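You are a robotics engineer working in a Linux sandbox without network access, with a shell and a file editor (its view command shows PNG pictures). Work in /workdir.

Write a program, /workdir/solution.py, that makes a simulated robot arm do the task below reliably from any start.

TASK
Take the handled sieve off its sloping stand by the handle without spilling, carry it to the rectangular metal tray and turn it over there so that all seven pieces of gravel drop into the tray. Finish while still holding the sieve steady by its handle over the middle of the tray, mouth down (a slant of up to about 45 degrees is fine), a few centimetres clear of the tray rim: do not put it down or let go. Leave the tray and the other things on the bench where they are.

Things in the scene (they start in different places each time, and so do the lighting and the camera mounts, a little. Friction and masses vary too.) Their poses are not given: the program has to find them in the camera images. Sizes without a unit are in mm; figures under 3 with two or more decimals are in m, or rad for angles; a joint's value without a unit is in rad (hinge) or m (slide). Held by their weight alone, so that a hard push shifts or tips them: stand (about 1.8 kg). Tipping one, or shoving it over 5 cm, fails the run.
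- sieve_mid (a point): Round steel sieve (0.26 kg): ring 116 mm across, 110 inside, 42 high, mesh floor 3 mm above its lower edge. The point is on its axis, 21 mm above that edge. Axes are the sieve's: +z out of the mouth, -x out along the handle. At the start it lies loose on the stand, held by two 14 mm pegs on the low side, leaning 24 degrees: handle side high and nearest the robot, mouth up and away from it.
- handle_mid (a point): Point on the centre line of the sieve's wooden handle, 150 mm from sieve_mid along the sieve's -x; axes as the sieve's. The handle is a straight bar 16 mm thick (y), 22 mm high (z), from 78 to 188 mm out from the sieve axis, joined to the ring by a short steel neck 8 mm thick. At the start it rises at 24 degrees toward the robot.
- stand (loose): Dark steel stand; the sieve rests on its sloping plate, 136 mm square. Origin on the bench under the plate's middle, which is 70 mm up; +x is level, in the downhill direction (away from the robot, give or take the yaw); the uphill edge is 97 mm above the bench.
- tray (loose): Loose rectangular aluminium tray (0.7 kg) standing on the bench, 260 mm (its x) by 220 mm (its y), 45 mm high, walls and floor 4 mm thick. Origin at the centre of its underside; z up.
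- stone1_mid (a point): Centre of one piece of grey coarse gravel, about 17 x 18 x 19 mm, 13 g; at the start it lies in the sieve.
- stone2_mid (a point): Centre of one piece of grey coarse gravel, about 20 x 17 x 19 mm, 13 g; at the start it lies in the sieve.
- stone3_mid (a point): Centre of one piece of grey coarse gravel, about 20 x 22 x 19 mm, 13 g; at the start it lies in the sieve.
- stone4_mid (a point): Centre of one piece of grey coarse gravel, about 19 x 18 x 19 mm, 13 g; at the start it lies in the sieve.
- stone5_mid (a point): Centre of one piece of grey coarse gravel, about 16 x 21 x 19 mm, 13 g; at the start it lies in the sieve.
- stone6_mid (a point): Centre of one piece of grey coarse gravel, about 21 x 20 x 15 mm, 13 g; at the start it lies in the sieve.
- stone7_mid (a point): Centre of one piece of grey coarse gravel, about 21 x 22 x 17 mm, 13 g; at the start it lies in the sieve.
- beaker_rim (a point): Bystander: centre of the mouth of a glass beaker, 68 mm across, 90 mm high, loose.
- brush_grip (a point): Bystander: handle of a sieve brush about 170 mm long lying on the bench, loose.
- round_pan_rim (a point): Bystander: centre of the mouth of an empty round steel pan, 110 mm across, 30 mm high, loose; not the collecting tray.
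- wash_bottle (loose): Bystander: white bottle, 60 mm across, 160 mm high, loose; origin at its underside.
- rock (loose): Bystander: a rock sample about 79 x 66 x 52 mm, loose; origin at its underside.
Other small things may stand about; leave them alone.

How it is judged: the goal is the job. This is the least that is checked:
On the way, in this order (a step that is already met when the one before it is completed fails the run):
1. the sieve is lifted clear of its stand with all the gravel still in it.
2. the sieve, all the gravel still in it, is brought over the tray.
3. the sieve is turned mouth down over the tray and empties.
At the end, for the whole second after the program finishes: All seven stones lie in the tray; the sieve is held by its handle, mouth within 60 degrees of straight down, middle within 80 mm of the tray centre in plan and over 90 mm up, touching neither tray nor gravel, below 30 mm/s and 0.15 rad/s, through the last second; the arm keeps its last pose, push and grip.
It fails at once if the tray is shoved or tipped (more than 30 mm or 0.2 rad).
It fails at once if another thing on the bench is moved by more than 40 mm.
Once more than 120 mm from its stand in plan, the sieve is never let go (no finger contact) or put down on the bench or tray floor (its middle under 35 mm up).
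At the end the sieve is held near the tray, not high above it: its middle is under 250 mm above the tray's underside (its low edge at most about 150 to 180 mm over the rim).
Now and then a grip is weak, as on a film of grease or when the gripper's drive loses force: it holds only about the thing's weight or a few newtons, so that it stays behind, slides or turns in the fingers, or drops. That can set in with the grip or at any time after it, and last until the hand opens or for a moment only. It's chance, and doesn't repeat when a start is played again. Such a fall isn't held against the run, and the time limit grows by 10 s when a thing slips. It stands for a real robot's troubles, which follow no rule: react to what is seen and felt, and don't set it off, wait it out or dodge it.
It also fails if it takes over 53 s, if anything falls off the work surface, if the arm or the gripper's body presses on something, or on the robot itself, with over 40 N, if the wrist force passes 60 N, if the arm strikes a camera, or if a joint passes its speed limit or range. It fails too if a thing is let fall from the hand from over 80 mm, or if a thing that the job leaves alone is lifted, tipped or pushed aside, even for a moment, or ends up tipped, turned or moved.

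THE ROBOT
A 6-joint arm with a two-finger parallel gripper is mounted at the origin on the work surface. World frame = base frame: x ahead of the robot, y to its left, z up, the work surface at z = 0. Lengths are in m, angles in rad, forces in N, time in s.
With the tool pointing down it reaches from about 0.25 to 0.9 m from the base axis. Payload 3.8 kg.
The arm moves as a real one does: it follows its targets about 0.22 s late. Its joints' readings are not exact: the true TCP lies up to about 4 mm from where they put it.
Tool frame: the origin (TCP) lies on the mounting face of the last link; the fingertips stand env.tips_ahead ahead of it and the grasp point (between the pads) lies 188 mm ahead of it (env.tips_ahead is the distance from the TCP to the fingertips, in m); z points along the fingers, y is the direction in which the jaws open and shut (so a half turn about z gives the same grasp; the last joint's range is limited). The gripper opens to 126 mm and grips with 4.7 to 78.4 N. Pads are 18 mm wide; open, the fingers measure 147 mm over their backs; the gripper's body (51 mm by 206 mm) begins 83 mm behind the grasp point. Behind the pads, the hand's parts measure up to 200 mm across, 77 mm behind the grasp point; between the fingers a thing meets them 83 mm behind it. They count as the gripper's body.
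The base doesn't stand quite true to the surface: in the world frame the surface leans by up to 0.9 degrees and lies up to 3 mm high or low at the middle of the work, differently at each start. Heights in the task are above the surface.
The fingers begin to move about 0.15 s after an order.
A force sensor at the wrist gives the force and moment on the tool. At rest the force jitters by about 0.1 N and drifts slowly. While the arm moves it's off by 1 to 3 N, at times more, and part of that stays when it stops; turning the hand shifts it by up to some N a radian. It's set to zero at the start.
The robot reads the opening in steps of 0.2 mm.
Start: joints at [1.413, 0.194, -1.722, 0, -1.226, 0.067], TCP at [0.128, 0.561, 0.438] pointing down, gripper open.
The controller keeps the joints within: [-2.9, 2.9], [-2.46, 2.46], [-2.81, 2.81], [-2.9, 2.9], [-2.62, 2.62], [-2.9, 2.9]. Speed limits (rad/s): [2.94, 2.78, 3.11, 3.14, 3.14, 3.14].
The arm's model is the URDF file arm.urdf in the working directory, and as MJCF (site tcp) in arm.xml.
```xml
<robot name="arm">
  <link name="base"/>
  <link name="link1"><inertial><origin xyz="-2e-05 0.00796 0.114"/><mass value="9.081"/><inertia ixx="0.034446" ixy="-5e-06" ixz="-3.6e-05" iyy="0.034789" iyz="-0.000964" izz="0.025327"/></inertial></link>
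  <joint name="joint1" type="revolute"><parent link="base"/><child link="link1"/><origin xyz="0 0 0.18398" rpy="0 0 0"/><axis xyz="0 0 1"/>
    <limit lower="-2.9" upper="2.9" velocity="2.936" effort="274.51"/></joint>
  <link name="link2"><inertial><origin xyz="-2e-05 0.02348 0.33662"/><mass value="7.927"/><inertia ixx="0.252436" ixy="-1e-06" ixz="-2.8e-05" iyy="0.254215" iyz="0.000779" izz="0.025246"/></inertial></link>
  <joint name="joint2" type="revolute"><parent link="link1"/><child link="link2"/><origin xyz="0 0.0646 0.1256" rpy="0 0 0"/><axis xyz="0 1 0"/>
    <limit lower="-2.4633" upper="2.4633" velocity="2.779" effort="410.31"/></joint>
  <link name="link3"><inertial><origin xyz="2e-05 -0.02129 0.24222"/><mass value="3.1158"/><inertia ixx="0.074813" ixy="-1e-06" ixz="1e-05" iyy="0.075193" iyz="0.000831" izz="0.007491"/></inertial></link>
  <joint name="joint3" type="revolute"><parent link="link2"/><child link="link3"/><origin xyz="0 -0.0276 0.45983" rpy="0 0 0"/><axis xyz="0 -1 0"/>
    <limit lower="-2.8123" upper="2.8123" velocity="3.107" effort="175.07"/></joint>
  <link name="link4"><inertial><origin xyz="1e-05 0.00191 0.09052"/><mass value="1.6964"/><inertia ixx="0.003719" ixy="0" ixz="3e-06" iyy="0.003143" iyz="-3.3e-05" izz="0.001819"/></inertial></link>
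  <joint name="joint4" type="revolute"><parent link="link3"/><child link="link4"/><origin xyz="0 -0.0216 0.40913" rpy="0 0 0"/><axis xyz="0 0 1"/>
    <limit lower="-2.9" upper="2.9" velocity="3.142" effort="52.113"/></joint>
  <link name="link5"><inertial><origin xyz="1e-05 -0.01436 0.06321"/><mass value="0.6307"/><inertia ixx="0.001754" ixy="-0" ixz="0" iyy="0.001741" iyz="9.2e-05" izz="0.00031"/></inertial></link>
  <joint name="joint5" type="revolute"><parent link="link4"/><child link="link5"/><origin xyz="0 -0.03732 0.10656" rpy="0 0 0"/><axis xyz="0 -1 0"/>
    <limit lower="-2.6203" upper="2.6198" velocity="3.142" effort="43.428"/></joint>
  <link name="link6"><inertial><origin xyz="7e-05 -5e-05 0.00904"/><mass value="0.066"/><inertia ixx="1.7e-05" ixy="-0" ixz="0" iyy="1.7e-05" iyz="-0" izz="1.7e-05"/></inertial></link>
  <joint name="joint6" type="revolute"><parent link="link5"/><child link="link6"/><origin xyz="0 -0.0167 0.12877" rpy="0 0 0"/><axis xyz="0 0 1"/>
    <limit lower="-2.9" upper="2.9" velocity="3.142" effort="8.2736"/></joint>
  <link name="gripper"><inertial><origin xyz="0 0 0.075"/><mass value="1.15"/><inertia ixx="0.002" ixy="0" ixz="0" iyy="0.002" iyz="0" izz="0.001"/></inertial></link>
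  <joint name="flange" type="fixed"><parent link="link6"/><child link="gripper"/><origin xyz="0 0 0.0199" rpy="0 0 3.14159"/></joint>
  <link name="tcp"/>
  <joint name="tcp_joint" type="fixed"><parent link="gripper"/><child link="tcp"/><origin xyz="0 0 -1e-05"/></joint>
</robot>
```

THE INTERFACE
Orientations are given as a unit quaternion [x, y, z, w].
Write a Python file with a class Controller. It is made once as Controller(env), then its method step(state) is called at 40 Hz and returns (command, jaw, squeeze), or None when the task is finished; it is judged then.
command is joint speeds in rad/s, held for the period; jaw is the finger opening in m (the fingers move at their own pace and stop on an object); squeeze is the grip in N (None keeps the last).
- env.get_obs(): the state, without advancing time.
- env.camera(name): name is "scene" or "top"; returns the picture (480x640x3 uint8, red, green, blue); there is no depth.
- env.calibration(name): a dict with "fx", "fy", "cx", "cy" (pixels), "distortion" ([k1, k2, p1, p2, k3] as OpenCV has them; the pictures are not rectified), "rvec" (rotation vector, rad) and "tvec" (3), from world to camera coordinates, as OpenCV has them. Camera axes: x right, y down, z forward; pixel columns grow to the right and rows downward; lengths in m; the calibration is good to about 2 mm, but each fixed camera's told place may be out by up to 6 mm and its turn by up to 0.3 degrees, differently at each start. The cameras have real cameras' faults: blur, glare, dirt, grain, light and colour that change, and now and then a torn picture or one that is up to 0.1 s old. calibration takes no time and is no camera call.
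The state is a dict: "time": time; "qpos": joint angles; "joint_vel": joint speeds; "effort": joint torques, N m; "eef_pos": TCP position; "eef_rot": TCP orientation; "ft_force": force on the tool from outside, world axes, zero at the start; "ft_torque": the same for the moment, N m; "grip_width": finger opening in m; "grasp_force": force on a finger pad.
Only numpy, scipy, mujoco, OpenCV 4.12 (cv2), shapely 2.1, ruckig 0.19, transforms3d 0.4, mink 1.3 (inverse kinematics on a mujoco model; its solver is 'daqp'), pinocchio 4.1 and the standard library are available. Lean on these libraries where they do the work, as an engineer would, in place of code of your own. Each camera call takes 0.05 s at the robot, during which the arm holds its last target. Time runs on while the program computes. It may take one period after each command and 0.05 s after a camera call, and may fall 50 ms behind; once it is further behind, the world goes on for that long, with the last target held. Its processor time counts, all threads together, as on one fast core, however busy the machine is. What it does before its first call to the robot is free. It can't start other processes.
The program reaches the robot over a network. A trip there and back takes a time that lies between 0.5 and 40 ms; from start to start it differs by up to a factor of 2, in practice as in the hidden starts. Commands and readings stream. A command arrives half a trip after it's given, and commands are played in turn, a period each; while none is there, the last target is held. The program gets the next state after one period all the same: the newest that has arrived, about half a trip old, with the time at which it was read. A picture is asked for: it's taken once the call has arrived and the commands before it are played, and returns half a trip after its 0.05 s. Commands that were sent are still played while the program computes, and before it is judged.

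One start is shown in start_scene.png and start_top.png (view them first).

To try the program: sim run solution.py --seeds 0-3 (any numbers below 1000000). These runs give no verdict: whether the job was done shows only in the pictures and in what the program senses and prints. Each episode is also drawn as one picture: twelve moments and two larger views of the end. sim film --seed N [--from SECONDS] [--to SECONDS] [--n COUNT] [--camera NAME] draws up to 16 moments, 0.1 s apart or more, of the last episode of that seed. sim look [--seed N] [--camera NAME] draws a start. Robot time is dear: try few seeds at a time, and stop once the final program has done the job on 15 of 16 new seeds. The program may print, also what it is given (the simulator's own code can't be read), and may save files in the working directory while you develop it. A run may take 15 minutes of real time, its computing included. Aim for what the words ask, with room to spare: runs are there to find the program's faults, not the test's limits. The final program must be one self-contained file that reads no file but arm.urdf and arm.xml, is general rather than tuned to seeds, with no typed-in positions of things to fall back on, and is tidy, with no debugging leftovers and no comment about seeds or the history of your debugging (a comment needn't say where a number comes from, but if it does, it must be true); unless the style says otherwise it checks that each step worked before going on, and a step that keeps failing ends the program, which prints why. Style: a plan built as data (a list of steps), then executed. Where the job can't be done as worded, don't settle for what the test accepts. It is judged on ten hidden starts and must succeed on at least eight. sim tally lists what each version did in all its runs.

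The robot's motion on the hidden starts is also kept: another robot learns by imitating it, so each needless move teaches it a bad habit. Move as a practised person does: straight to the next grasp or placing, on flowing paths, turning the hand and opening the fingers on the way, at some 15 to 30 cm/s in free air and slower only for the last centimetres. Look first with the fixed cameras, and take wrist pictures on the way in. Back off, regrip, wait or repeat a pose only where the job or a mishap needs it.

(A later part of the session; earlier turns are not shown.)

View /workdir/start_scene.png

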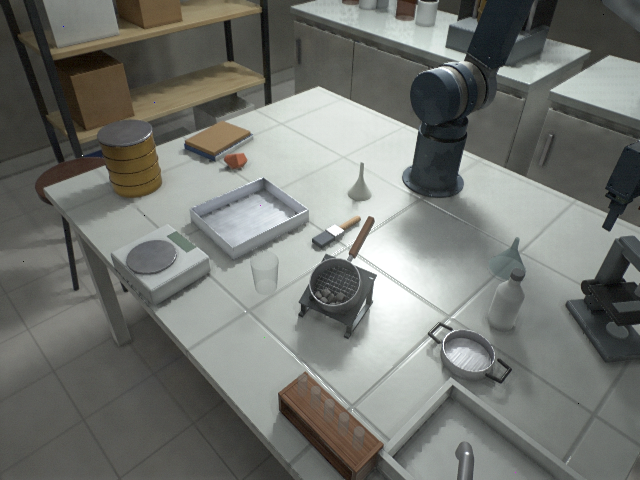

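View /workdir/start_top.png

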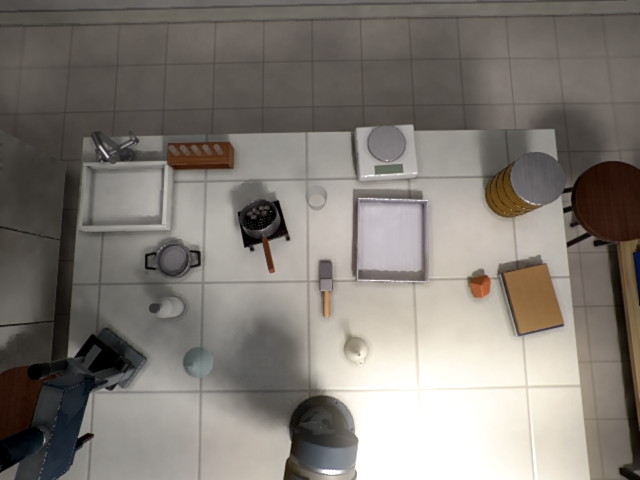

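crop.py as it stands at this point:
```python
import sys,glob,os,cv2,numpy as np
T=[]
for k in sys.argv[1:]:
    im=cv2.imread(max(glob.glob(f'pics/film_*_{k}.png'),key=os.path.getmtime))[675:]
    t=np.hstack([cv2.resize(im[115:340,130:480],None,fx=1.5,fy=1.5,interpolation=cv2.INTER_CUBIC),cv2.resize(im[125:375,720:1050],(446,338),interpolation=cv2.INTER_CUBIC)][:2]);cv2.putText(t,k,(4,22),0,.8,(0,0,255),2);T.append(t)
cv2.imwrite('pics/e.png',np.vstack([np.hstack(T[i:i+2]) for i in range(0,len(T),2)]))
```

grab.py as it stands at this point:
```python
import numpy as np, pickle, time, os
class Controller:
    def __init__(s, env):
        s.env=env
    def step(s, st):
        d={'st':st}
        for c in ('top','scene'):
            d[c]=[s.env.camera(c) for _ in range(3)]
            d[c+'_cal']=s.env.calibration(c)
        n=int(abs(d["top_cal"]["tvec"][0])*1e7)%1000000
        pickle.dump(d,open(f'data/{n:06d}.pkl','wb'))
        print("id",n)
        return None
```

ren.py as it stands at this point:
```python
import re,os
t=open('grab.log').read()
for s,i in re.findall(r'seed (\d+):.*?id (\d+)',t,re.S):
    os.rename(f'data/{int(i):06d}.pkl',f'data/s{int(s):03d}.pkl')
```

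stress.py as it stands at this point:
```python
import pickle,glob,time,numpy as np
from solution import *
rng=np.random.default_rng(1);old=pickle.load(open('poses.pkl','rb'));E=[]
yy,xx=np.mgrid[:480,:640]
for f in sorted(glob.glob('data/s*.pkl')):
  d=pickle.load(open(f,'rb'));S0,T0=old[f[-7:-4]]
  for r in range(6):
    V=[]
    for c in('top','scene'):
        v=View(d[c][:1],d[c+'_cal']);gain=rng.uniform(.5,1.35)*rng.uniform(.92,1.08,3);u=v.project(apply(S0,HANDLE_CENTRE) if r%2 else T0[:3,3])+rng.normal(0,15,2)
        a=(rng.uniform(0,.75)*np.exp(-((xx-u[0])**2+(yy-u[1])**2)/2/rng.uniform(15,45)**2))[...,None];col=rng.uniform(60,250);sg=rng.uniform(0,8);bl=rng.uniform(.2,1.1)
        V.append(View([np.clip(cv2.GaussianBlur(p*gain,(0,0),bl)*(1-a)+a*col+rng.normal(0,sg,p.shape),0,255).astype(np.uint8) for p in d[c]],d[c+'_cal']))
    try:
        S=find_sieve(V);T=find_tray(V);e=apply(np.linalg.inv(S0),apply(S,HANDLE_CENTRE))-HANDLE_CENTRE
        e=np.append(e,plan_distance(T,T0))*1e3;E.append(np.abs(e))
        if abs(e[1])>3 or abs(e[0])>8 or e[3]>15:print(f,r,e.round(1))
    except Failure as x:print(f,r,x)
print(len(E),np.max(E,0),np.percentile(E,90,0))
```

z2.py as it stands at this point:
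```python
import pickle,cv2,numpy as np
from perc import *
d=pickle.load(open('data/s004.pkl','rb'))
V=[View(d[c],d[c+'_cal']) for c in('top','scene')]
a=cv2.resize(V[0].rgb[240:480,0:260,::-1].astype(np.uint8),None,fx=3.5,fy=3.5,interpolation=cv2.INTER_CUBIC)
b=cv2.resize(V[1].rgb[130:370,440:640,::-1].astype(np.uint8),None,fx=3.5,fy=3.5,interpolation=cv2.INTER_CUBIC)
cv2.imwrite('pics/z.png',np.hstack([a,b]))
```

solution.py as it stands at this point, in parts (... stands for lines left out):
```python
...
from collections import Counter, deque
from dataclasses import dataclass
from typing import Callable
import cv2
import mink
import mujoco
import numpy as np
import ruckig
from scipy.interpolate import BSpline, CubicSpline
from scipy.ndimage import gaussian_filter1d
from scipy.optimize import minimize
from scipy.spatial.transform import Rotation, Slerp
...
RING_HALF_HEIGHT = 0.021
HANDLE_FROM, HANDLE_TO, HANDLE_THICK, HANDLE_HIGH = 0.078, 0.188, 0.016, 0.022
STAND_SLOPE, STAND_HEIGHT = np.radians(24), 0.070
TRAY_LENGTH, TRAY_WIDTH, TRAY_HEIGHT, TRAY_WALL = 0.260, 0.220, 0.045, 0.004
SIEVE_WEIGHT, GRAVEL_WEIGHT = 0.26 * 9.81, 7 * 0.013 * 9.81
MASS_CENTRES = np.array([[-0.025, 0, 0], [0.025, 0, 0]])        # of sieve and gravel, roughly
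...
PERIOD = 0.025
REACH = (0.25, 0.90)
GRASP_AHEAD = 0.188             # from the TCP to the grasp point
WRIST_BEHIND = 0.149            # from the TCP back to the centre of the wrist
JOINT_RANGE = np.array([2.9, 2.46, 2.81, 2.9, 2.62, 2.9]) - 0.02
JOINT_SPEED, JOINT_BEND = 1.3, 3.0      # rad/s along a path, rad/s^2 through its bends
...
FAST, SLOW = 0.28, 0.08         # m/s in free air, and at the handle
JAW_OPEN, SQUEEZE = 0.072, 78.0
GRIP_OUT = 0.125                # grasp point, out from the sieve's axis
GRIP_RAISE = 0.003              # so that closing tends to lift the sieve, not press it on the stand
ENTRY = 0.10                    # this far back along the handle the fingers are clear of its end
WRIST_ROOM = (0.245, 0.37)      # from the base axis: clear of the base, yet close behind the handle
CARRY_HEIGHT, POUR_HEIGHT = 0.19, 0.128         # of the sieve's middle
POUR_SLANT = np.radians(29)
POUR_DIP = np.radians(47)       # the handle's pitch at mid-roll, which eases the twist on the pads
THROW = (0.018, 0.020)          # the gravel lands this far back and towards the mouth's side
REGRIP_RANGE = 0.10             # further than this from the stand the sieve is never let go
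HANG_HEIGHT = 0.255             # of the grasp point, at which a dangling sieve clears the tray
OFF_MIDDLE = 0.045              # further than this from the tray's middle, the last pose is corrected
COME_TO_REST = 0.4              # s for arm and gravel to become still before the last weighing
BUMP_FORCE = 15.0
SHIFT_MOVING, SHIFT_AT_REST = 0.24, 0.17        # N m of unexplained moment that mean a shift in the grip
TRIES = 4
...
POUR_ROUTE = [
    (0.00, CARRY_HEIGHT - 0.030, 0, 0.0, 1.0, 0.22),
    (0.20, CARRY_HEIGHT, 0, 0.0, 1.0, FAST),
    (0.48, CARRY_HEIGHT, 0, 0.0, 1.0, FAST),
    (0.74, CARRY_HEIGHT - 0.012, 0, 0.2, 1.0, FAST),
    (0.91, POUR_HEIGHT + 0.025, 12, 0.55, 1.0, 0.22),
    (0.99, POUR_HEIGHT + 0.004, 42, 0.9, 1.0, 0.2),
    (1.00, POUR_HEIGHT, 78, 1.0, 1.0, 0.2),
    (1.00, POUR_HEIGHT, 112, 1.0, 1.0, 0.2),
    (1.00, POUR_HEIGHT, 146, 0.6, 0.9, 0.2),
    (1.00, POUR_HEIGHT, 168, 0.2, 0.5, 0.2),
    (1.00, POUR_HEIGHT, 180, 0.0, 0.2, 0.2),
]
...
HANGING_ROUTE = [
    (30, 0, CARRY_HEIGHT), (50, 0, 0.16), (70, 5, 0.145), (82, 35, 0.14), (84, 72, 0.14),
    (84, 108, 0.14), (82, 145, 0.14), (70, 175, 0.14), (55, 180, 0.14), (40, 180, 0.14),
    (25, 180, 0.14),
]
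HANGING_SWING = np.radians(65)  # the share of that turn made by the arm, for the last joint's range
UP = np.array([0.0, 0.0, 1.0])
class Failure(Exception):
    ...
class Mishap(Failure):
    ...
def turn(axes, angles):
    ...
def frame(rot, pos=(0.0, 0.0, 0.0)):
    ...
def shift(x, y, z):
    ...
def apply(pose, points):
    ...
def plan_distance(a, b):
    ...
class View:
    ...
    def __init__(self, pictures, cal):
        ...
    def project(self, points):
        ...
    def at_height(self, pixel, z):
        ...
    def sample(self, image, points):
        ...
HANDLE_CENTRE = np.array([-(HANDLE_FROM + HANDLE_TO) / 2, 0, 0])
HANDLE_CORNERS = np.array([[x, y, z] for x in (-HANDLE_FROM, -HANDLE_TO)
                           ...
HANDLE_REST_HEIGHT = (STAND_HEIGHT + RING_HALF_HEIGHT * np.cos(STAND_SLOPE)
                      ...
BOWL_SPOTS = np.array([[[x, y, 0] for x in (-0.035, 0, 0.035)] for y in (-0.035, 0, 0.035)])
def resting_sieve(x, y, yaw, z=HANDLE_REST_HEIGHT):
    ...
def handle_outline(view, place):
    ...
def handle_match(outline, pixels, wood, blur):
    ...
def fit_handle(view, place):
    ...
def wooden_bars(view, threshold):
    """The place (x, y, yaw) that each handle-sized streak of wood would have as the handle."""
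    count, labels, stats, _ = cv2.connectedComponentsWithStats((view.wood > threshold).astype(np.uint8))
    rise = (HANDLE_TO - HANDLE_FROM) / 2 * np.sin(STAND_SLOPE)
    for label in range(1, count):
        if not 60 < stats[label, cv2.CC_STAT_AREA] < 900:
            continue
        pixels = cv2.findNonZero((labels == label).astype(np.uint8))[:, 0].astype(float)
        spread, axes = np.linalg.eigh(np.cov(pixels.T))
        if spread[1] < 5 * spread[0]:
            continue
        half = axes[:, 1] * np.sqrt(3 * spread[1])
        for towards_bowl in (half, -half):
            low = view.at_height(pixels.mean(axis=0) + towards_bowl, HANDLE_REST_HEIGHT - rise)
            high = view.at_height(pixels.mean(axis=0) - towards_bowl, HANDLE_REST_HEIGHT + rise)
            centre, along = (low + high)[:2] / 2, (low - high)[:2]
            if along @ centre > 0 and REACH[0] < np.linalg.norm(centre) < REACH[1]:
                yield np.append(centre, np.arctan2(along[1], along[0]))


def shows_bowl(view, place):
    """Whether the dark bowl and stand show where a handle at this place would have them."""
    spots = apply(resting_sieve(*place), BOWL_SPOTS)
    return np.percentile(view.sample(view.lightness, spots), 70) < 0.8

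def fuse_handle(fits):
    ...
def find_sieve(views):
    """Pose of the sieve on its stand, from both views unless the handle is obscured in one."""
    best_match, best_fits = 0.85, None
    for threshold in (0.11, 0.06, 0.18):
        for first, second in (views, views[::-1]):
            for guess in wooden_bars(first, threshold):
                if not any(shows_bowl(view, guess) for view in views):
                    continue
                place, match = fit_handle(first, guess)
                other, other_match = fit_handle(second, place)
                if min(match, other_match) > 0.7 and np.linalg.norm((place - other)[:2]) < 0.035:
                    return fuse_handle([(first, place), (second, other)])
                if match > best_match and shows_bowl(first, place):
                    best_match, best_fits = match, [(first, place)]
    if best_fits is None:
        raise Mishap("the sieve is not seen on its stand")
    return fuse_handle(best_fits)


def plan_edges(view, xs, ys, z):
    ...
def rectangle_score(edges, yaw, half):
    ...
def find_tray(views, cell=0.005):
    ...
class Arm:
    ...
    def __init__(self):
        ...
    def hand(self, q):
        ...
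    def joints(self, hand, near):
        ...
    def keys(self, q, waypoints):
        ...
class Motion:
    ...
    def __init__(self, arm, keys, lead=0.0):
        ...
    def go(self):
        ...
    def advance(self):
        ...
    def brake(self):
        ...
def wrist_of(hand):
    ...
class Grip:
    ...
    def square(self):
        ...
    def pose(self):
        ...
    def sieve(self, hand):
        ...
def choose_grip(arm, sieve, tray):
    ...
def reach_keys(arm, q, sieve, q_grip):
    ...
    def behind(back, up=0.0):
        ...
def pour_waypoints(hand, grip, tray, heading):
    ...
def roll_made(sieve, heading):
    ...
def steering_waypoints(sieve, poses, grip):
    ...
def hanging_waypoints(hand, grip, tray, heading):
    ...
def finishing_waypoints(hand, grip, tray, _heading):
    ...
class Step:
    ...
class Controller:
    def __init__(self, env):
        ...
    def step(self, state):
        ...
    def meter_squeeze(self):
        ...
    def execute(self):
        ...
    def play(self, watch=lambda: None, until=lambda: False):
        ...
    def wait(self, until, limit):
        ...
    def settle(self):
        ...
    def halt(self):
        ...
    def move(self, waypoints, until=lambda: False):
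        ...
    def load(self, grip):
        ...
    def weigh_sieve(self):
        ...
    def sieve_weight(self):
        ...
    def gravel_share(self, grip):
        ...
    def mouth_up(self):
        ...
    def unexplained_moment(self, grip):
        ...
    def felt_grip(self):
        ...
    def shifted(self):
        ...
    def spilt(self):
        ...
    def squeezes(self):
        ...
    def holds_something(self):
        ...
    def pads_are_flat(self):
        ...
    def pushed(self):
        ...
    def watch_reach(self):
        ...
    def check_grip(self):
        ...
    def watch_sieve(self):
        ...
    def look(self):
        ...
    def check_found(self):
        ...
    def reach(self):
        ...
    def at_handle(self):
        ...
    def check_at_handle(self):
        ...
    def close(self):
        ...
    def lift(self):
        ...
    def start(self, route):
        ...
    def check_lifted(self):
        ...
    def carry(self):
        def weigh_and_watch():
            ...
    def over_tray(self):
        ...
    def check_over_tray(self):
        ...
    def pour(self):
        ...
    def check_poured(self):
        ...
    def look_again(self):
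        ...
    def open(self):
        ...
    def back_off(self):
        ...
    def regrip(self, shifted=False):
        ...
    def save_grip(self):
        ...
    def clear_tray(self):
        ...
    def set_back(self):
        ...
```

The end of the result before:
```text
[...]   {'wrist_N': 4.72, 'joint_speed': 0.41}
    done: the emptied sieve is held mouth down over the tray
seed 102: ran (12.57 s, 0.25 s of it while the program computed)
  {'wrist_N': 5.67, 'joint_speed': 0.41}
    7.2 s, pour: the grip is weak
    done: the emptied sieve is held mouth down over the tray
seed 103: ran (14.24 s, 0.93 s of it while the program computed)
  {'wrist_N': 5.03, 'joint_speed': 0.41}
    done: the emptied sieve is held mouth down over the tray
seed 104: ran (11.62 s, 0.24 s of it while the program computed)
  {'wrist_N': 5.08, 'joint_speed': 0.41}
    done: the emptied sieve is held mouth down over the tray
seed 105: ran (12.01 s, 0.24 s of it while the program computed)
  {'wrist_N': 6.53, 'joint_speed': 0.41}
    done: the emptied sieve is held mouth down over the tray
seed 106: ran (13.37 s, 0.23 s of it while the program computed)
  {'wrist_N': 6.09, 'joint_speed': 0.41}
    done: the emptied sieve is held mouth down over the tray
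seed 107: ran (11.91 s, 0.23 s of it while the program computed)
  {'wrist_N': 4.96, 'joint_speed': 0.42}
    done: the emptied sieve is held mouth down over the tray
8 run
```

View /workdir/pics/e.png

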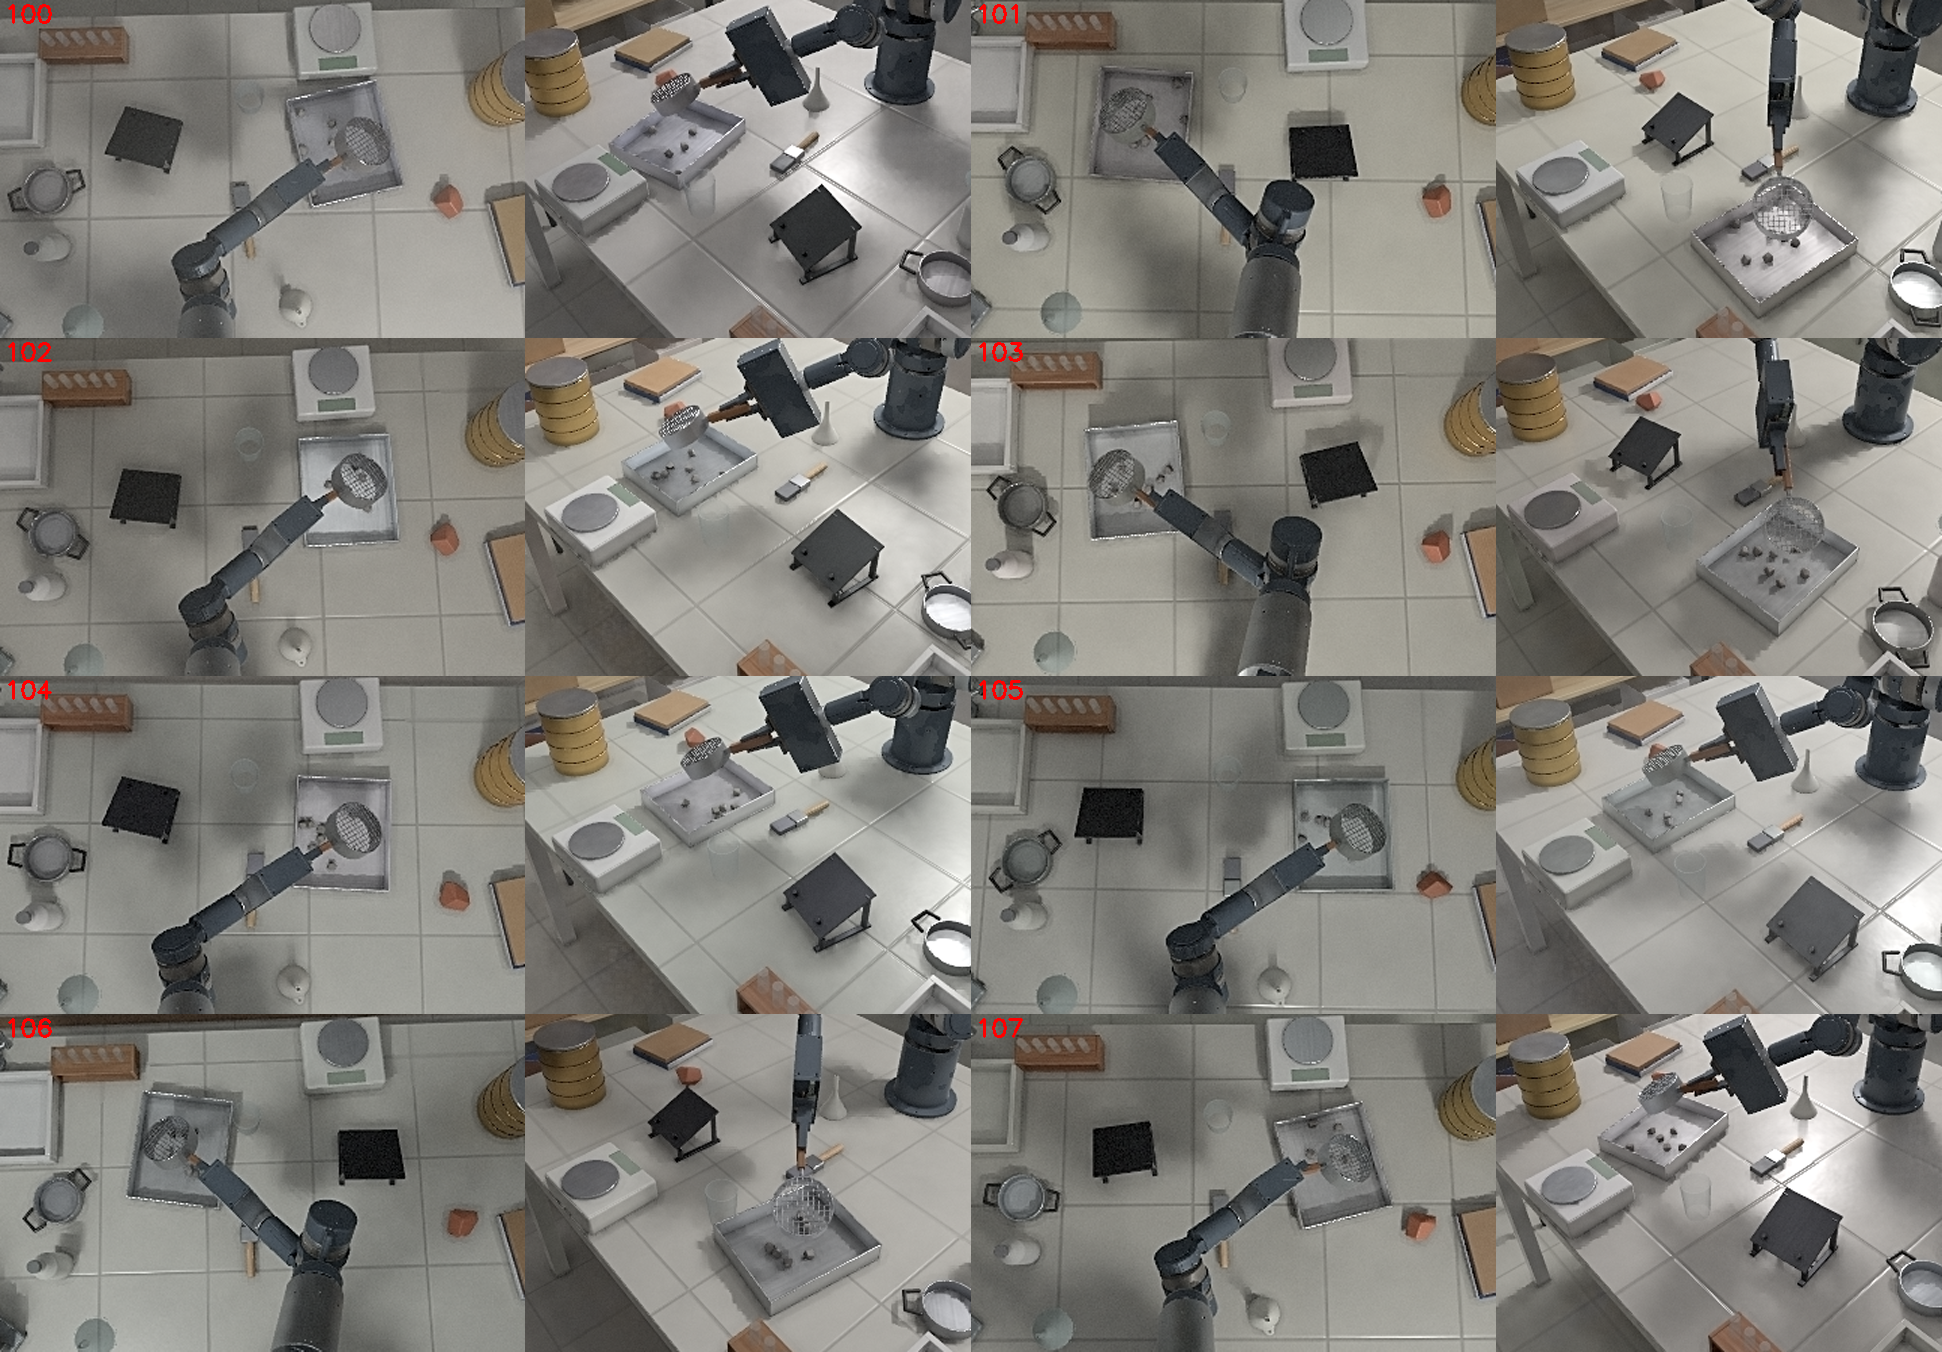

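```bash
cd /workdir; sim run solution.py --seeds 108-115 | grep -v -e drawn -e printed: | sed 's/peaks.*limit): //'; python crop.py $(seq 108 115); sim run grab.py --seeds 103-103 > grab.log; python ren.py; python - <<'E'
import pickle,cv2,numpy as np
from solution import *
d=pickle.load(open('data/s103.pkl','rb'));V=[View(d[c],d[c+'_cal']) for c in('top','scene')]
for a,b in(V,V[::-1]):
  for g in wooden_bars(a,.11):
    p,m=fit_handle(a,g);o,m2=fit_handle(b,p);print(p.round(3),round(m,2),o.round(3),round(m2,2),[shows_bowl(v,g) for v in V])
cv2.imwrite('pics/z.png',np.hstack([d[c][0][:,:,::-1] for c in('top','scene')]))
E
```

View /workdir/pics/e.png

View /workdir/pics/z.png

```text
seed 108: ran (11.93 s, 0.24 s of it while the program computed)
  {'wrist_N': 7.03, 'joint_speed': 0.41}
    done: the emptied sieve is held mouth down over the tray
seed 109: ran (13.37 s, 0.24 s of it while the program computed)
  {'wrist_N': 19.14, 'joint_speed': 0.41}
    done: the emptied sieve is held mouth down over the tray
seed 110: ran (13.09 s, 0.3 s of it while the program computed)
  {'wrist_N': 9.73, 'joint_speed': 0.41}
    done: the emptied sieve is held mouth down over the tray
seed 111: ran (11.77 s, 0.24 s of it while the program computed)
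  {'wrist_N': 4.43, 'joint_speed': 0.41}
    done: the emptied sieve is held mouth down over the tray
seed 112: ran (11.95 s, 0.24 s of it while the program computed)
  {'wrist_N': 5.67, 'joint_speed': 0.41}
    done: the emptied sieve is held mouth down over the tray
seed 113: ran (11.47 s, 0.26 s of it while the program computed)
  {'wrist_N': 4.69, 'joint_speed': 0.41}
    done: the emptied sieve is held mouth down over the tray
seed 114: ran (13.24 s, 0.24 s of it while the program computed)
  {'wrist_N': 5.97, 'joint_speed': 0.41}
    done: the emptied sieve is held mouth down over the tray
seed 115: ran (13.82 s, 0.25 s of it while the program computed)
  {'wrist_N': 5.09, 'joint_speed': 0.41}
    done: the emptied sieve is held mouth down over the tray
8 run
[ 0.492 -0.283  0.217] 0.97 [ 0.488 -0.298  0.204] 0.57 [np.True_, np.True_]
[ 0.379  0.    -0.011] 0.72 [0.424 0.015 0.025] 0.35 [np.False_, np.False_]
[0.109 0.644 2.648] 0.86 [0.162 0.667 1.928] 0.64 [np.False_, np.True_]
[ 0.133  0.637 -0.071] 0.66 [ 0.156  0.652 -0.128] 0.77 [np.True_, np.False_]
[-0.039 -0.85  -2.883] 0.78 [ 0.124 -0.751 -1.638] 0.88 [np.False_, np.True_]
[-0.026 -0.85  -0.405] 0.82 [ 0.148 -0.748 -1.374] 0.59 [np.False_, np.False_]
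[0.014 0.67  2.229] 0.7 [0.014 0.67  2.229] 0.0 [np.False_, np.False_]
[ 0.523 -0.313 -1.271] 0.51 [ 0.49  -0.284 -2.697] 0.97 [np.True_, np.True_]
[ 0.489  0.115 -1.02 ] 0.69 [ 0.45   0.107 -1.701] 0.48 [np.False_, np.False_]
```

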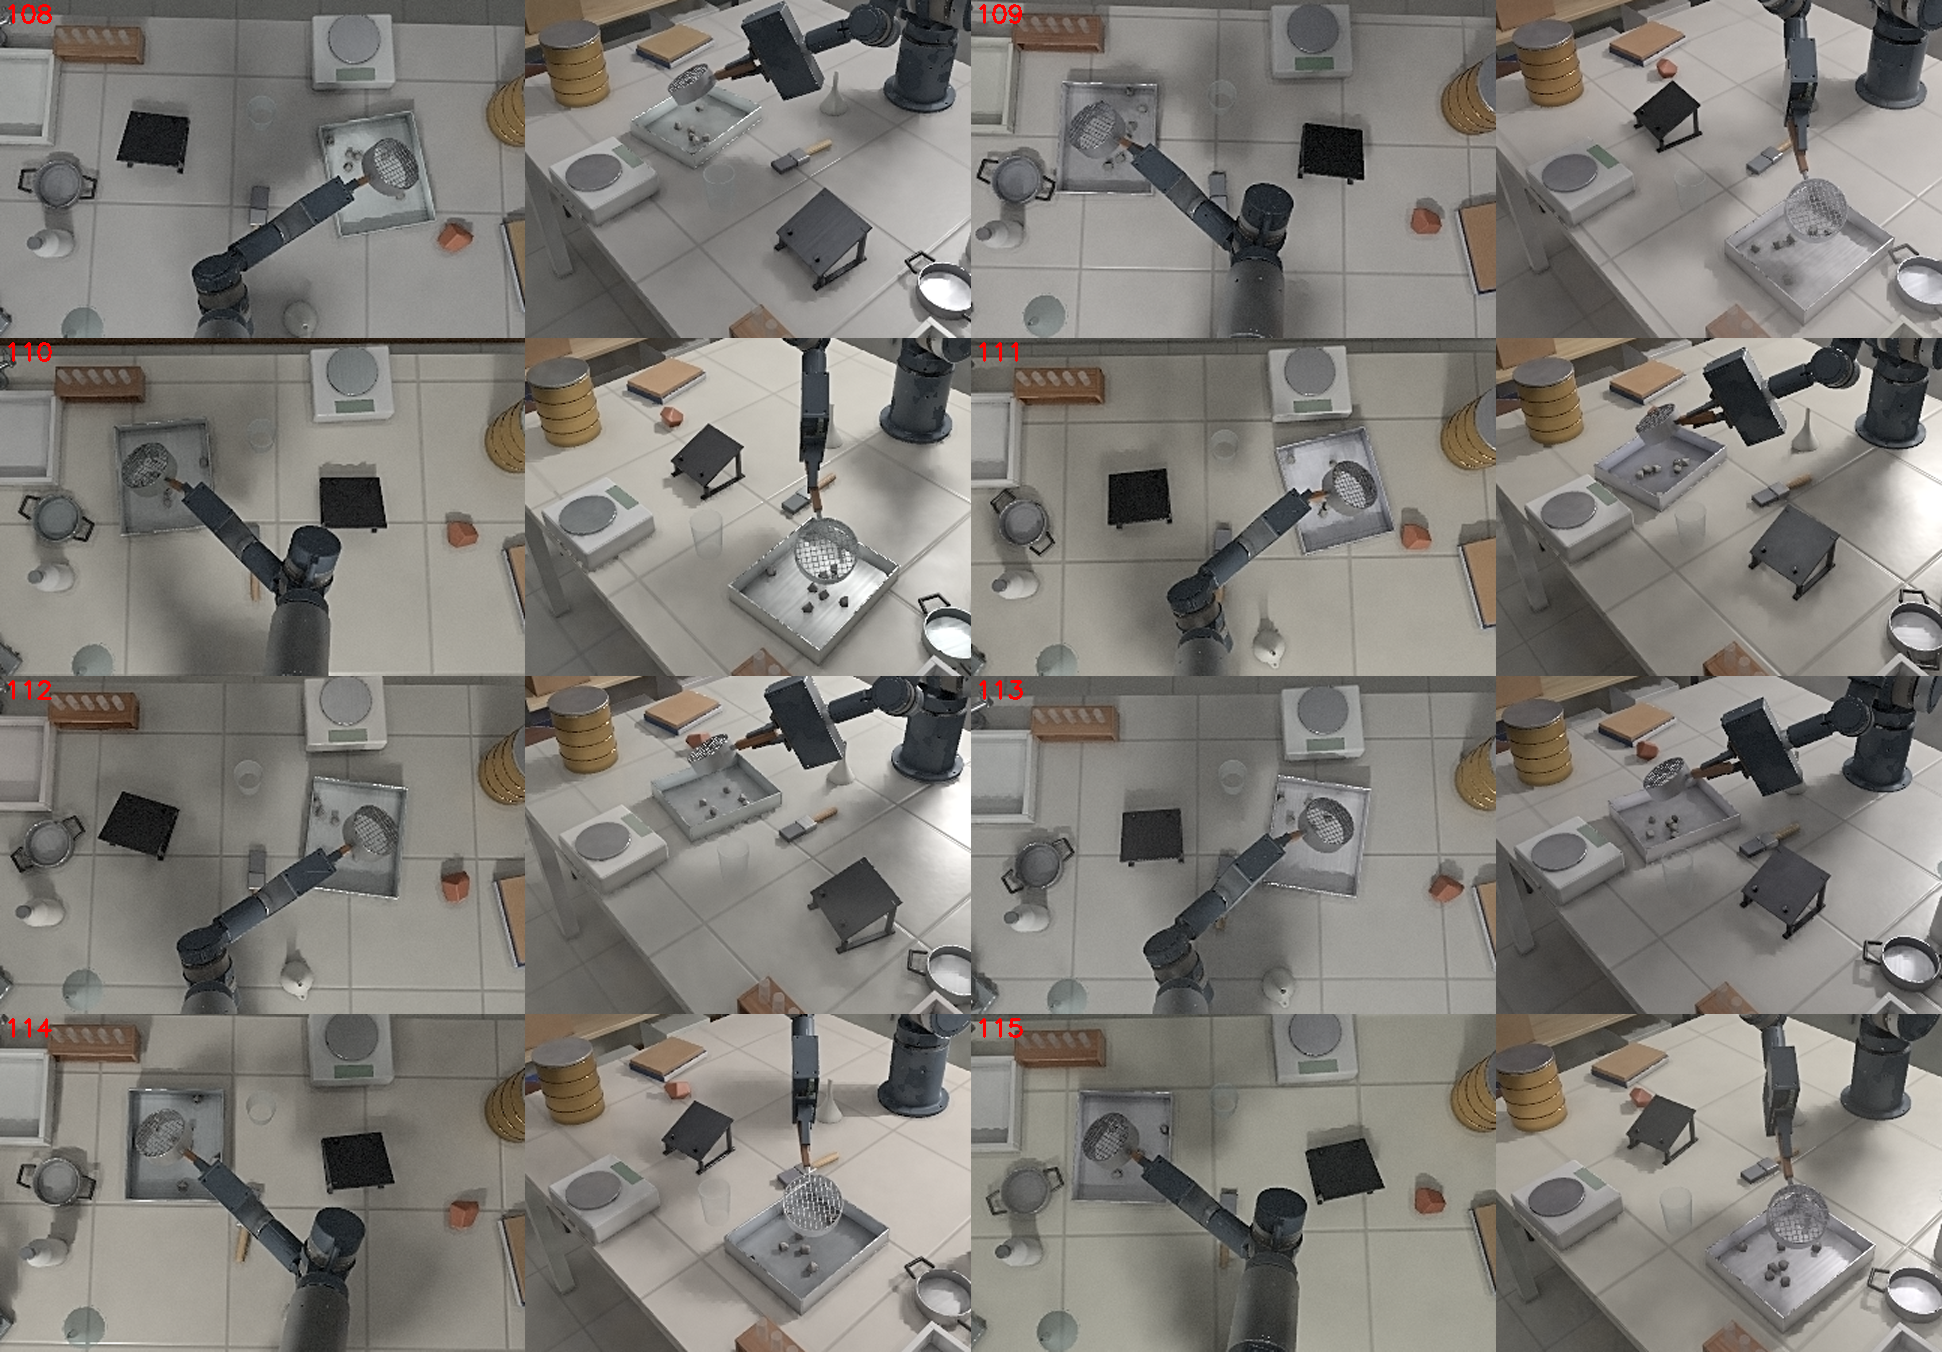

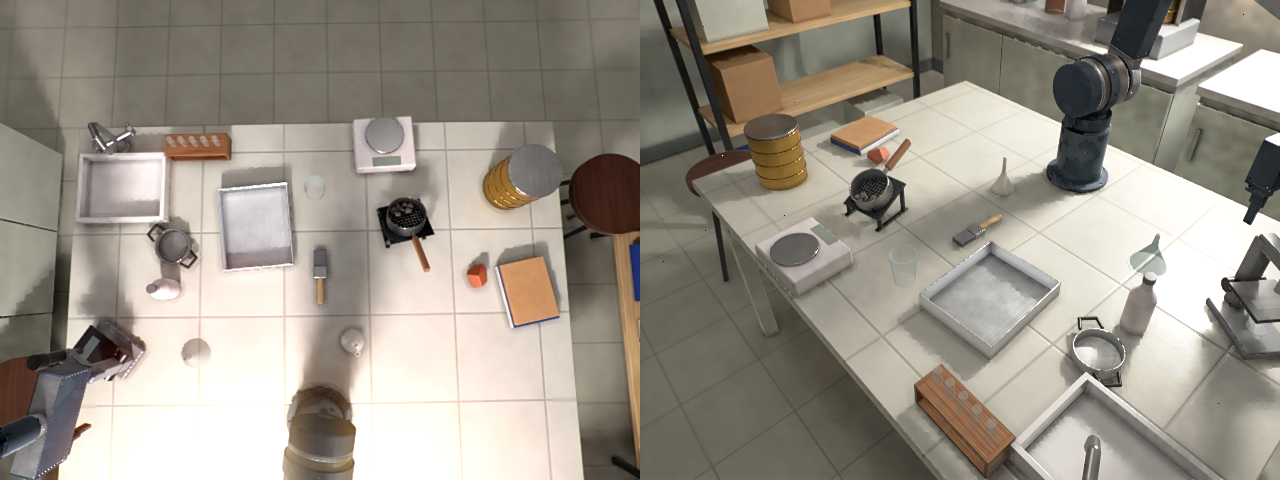

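```bash
cd /workdir; cat > bog.py <<'E'
import pickle,glob,numpy as np
from solution import *
sets=[]
for f in sorted(glob.glob('data/s*.pkl')):
    d=pickle.load(open(f,'rb'));sets.append((f,[View(d[c],d[c+'_cal']) for c in('top','scene')]))
for f in sorted(glob.glob('logs/s0*.pkl')):
    _,p,i=pickle.load(open(f,'rb'));sets.append((f,[View([p['start'][0][c]],i[3][c]) for c in('top','scene')]))
bad=0;single=0
for f,V in sets:
    S=find_sieve(V);c=apply(S,HANDLE_CENTRE)[:2];yaw=np.arctan2(S[1,0],S[0,0]);hit=False;true_best=0;two=False;bs=0
    for th in(.11,.06,.18):
      for a,b in(V,V[::-1]):
        for g in wooden_bars(a,th):
            if not any(shows_bowl(v,g) for v in V):continue
            p,m=fit_handle(a,g);o,m2=fit_handle(b,p);true=np.linalg.norm(p[:2]-c)<.03 and abs(p[2]-yaw)<.15
            acc=min(m,m2)>.7 and np.linalg.norm((p-o)[:2])<.035
            if true:true_best=max(true_best,m);two|=acc and abs(o[2]-yaw)<.15
            if acc and not(true and abs(o[2]-yaw)<.15):hit=True;print(f,'bogus pair',p.round(2),o.round(2),round(m,2),round(m2,2))
            if not true and shows_bowl(a,p):bs=max(bs,m)
    if bs>true_best:print(f,'bogus single',round(bs,2),round(true_best,2))
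    bad+=hit;single+=not two
print(len(sets),'starts; with an acceptable bogus pair',bad,'; needing fallback',single)
E
OMP_NUM_THREADS=1 python bog.py
```

```text
data/s000.pkl bogus pair [ 0.11  0.64 -0.02] [0.09 0.62 0.15] 0.77 0.81
data/s000.pkl bogus pair [ 0.11  0.64 -0.02] [0.09 0.62 0.15] 0.77 0.81
data/s006.pkl bogus pair [ 0.09  0.63 -0.05] [ 0.11  0.62 -0.01] 0.74 0.8
data/s008.pkl bogus pair [ 0.1   0.62 -0.06] [ 0.13  0.64 -0.31] 0.74 0.93
data/s015.pkl bogus pair [0.11 0.64 2.59] [0.11 0.62 2.61] 0.78 0.74
data/s015.pkl bogus pair [0.11 0.64 2.59] [0.11 0.62 2.62] 0.78 0.74
data/s019.pkl bogus pair [0.1  0.64 0.01] [ 0.1   0.62 -0.03] 0.73 0.86
data/s019.pkl bogus pair [0.1  0.64 0.01] [ 0.1   0.62 -0.03] 0.73 0.86
data/s019.pkl bogus pair [0.1  0.64 0.01] [ 0.1   0.62 -0.03] 0.73 0.86
logs/s020.pkl bogus pair [ 0.1   0.62 -0.05] [0.12 0.62 0.12] 0.75 0.83
logs/s021.pkl bogus pair [ 0.1   0.63 -0.05] [0.11 0.62 0.12] 0.74 0.95
logs/s023.pkl bogus pair [ 0.1   0.62 -0.02] [0.12 0.63 0.02] 0.75 0.91
logs/s023.pkl bogus pair [ 0.1   0.62 -0.02] [0.12 0.63 0.02] 0.75 0.91
logs/s023.pkl bogus pair [ 0.1   0.62 -0.02] [0.12 0.63 0.02] 0.75 0.91
logs/s027.pkl bogus pair [ 0.11  0.62 -0.05] [ 0.13  0.65 -0.39] 0.82 0.84
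logs/s027.pkl bogus pair [ 0.11  0.62 -0.05] [ 0.13  0.65 -0.39] 0.82 0.84
logs/s027.pkl bogus pair [ 0.11  0.62 -0.05] [ 0.13  0.65 -0.39] 0.82 0.84
logs/s028.pkl bogus pair [ 0.1   0.63 -0.07] [ 0.11  0.63 -0.03] 0.8 0.86
logs/s030.pkl bogus pair [0.11 0.62 2.53] [0.12 0.65 1.98] 0.7 0.73
logs/s030.pkl bogus pair [0.11 0.62 2.53] [0.12 0.65 1.95] 0.7 0.74
logs/s031.pkl bogus pair [ 0.1   0.63 -0.  ] [ 0.11  0.62 -0.  ] 0.71 0.89
logs/s033.pkl bogus pair [0.11 0.63 2.65] [0.12 0.64 2.51] 0.84 0.72
logs/s033.pkl bogus pair [0.11 0.63 2.65] [0.12 0.64 2.51] 0.84 0.72
logs/s034.pkl bogus pair [ 0.1   0.62 -0.11] [0.11 0.62 0.06] 0.78 0.96
logs/s036.pkl bogus pair [ 0.1   0.62 -0.06] [ 0.12  0.64 -0.3 ] 0.75 0.75
logs/s041.pkl bogus pair [ 0.1   0.64 -0.02] [0.12 0.62 0.07] 0.73 0.89
logs/s052.pkl bogus pair [ 0.1   0.62 -0.05] [ 0.11  0.63 -0.05] 0.71 0.95
logs/s052.pkl bogus pair [ 0.1   0.62 -0.05] [ 0.11  0.63 -0.05] 0.71 0.95
logs/s053.pkl bogus pair [ 0.09  0.62 -0.06] [ 0.11  0.63 -0.07] 0.73 0.88
logs/s053.pkl bogus pair [ 0.09  0.62 -0.06] [ 0.11  0.63 -0.07] 0.73 0.88
48 starts; with an acceptable bogus pair 18 ; needing fallback 1
```

```bash
cd /workdir; cp solution.py prev.py; python - <<'E'
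s=open('solution.py').read()
def rep(a,b):
    global s
    assert s.count(a)==1,a
    s=s.replace(a,b)
rep('''            if along @ centre > 0 and REACH[0] < np.linalg.norm(centre) < REACH[1]:
                yield np.append(centre, np.arctan2(along[1], along[0]))
''','''            yield np.append(centre, np.arctan2(along[1], along[0]))


def plausible(place):
    """Whether a handle at this place is within reach and has its bowl on the side away from the robot."""
    x, y, yaw = place
    return REACH[0] < np.hypot(x, y) < REACH[1] and np.cos(yaw - np.arctan2(y, x)) > np.cos(np.radians(58))
''')
rep('''                if not any(shows_bowl(view, guess) for view in views):
                    continue
                place, match = fit_handle(first, guess)
                other, other_match = fit_handle(second, place)
                if min(match, other_match) > 0.7 and np.linalg.norm((place - other)[:2]) < 0.035:
''','''                if not (plausible(guess) and any(shows_bowl(view, guess) for view in views)):
                    continue
                place, match = fit_handle(first, guess)
                if not plausible(place):
                    continue
                other, other_match = fit_handle(second, place)
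                agree = np.linalg.norm((place - other)[:2]) < 0.035 and abs(place[2] - other[2]) < 0.15
                if agree and min(match, other_match) > 0.7 and max(match, other_match) > 0.85:
''')
open('solution.py','w').write(s)
b=open('bog.py').read()
b=b.replace("if not any(shows_bowl(v,g) for v in V):continue","if not(plausible(g) and any(shows_bowl(v,g) for v in V)):continue").replace("            acc=min(m,m2)>.7 and","            if not plausible(p):continue\n            acc=abs(p[2]-o[2])<.15 and max(m,m2)>.85 and min(m,m2)>.7 and")
b=b.replace("    S=find_sieve(V);","    import prev;S=find_sieve(V);assert np.allclose(S,prev.find_sieve(V)),f;ang.append(np.degrees(abs(np.arctan2(S[1,0],S[0,0])-np.arctan2(*apply(S,HANDLE_CENTRE)[1::-1]))));").replace("bad=0;","ang=[];B=[];bad=0;").replace("    bad+=hit","    B.append(bs);bad+=hit")+"print('largest true angle off radial',max(ang),'best bogus single',max(B))\n"
open('bog.py','w').write(b)
E
OMP_NUM_THREADS=1 python bog.py; OMP_NUM_THREADS=1 python stress.py 2>&1 | tail -9
```

```text
48 starts; with an acceptable bogus pair 0 ; needing fallback 1
largest true angle off radial 50.965037939799856 best bogus single 0.8537837862968445
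data/s003.pkl 3 [-1.4 -0.3 -0.7 15. ]
data/s015.pkl 0 [ 0. -0.  0. 15.]
data/s015.pkl 1 [-0.1  0.   0.4 15. ]
data/s015.pkl 2 [ 0. -0.  0. 15.]
Traceback (most recent call last):
  File "/workdir/stress.py", line 6, in <module>
    d=pickle.load(open(f,'rb'));S0,T0=old[f[-7:-4]]
                                      ~~~^^^^^^^^^^
KeyError: '103'
```

```bash
cd /workdir; sed -i 's/np.cos(np.radians(58))/np.cos(np.radians(65))/' solution.py; OMP_NUM_THREADS=1 python bog.py; python -m pyflakes solution.py 2>/dev/null; awk 'length>118' solution.py; sim run solution.py --seeds 200-207 | grep -v -e drawn -e printed: | sed 's/peaks.*limit): //'; python crop.py $(seq 200 207)
```

View /workdir/pics/e.png

```text
48 starts; with an acceptable bogus pair 0 ; needing fallback 1
largest true angle off radial 50.965037939799856 best bogus single 0.8537837862968445
seed 200: ran (11.62 s, 0.25 s of it while the program computed)
  {'wrist_N': 5.12, 'joint_speed': 0.41}
    done: the emptied sieve is held mouth down over the tray
seed 201: ran (12.02 s, 0.25 s of it while the program computed)
  {'wrist_N': 4.21, 'joint_speed': 0.41}
    done: the emptied sieve is held mouth down over the tray
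seed 202: ran (11.7 s, 0.26 s of it while the program computed)
  {'wrist_N': 4.64, 'joint_speed': 0.42}
    done: the emptied sieve is held mouth down over the tray
seed 203: ran (11.57 s, 0.26 s of it while the program computed)
  {'wrist_N': 5.77, 'joint_speed': 0.41}
    done: the emptied sieve is held mouth down over the tray
seed 204: ran (11.72 s, 0.25 s of it while the program computed)
  {'wrist_N': 4.6, 'joint_speed': 0.41}
    done: the emptied sieve is held mouth down over the tray
seed 205: ran (11.77 s, 0.26 s of it while the program computed)
  {'wrist_N': 4.55, 'joint_speed': 0.41}
    done: the emptied sieve is held mouth down over the tray
seed 206: ran (11.92 s, 0.25 s of it while the program computed)
  {'wrist_N': 4.86, 'joint_speed': 0.41}
    done: the emptied sieve is held mouth down over the tray
seed 207: ran (11.66 s, 0.24 s of it while the program computed)
  {'wrist_N': 5.13, 'joint_speed': 0.41}
    done: the emptied sieve is held mouth down over the tray
8 run
```

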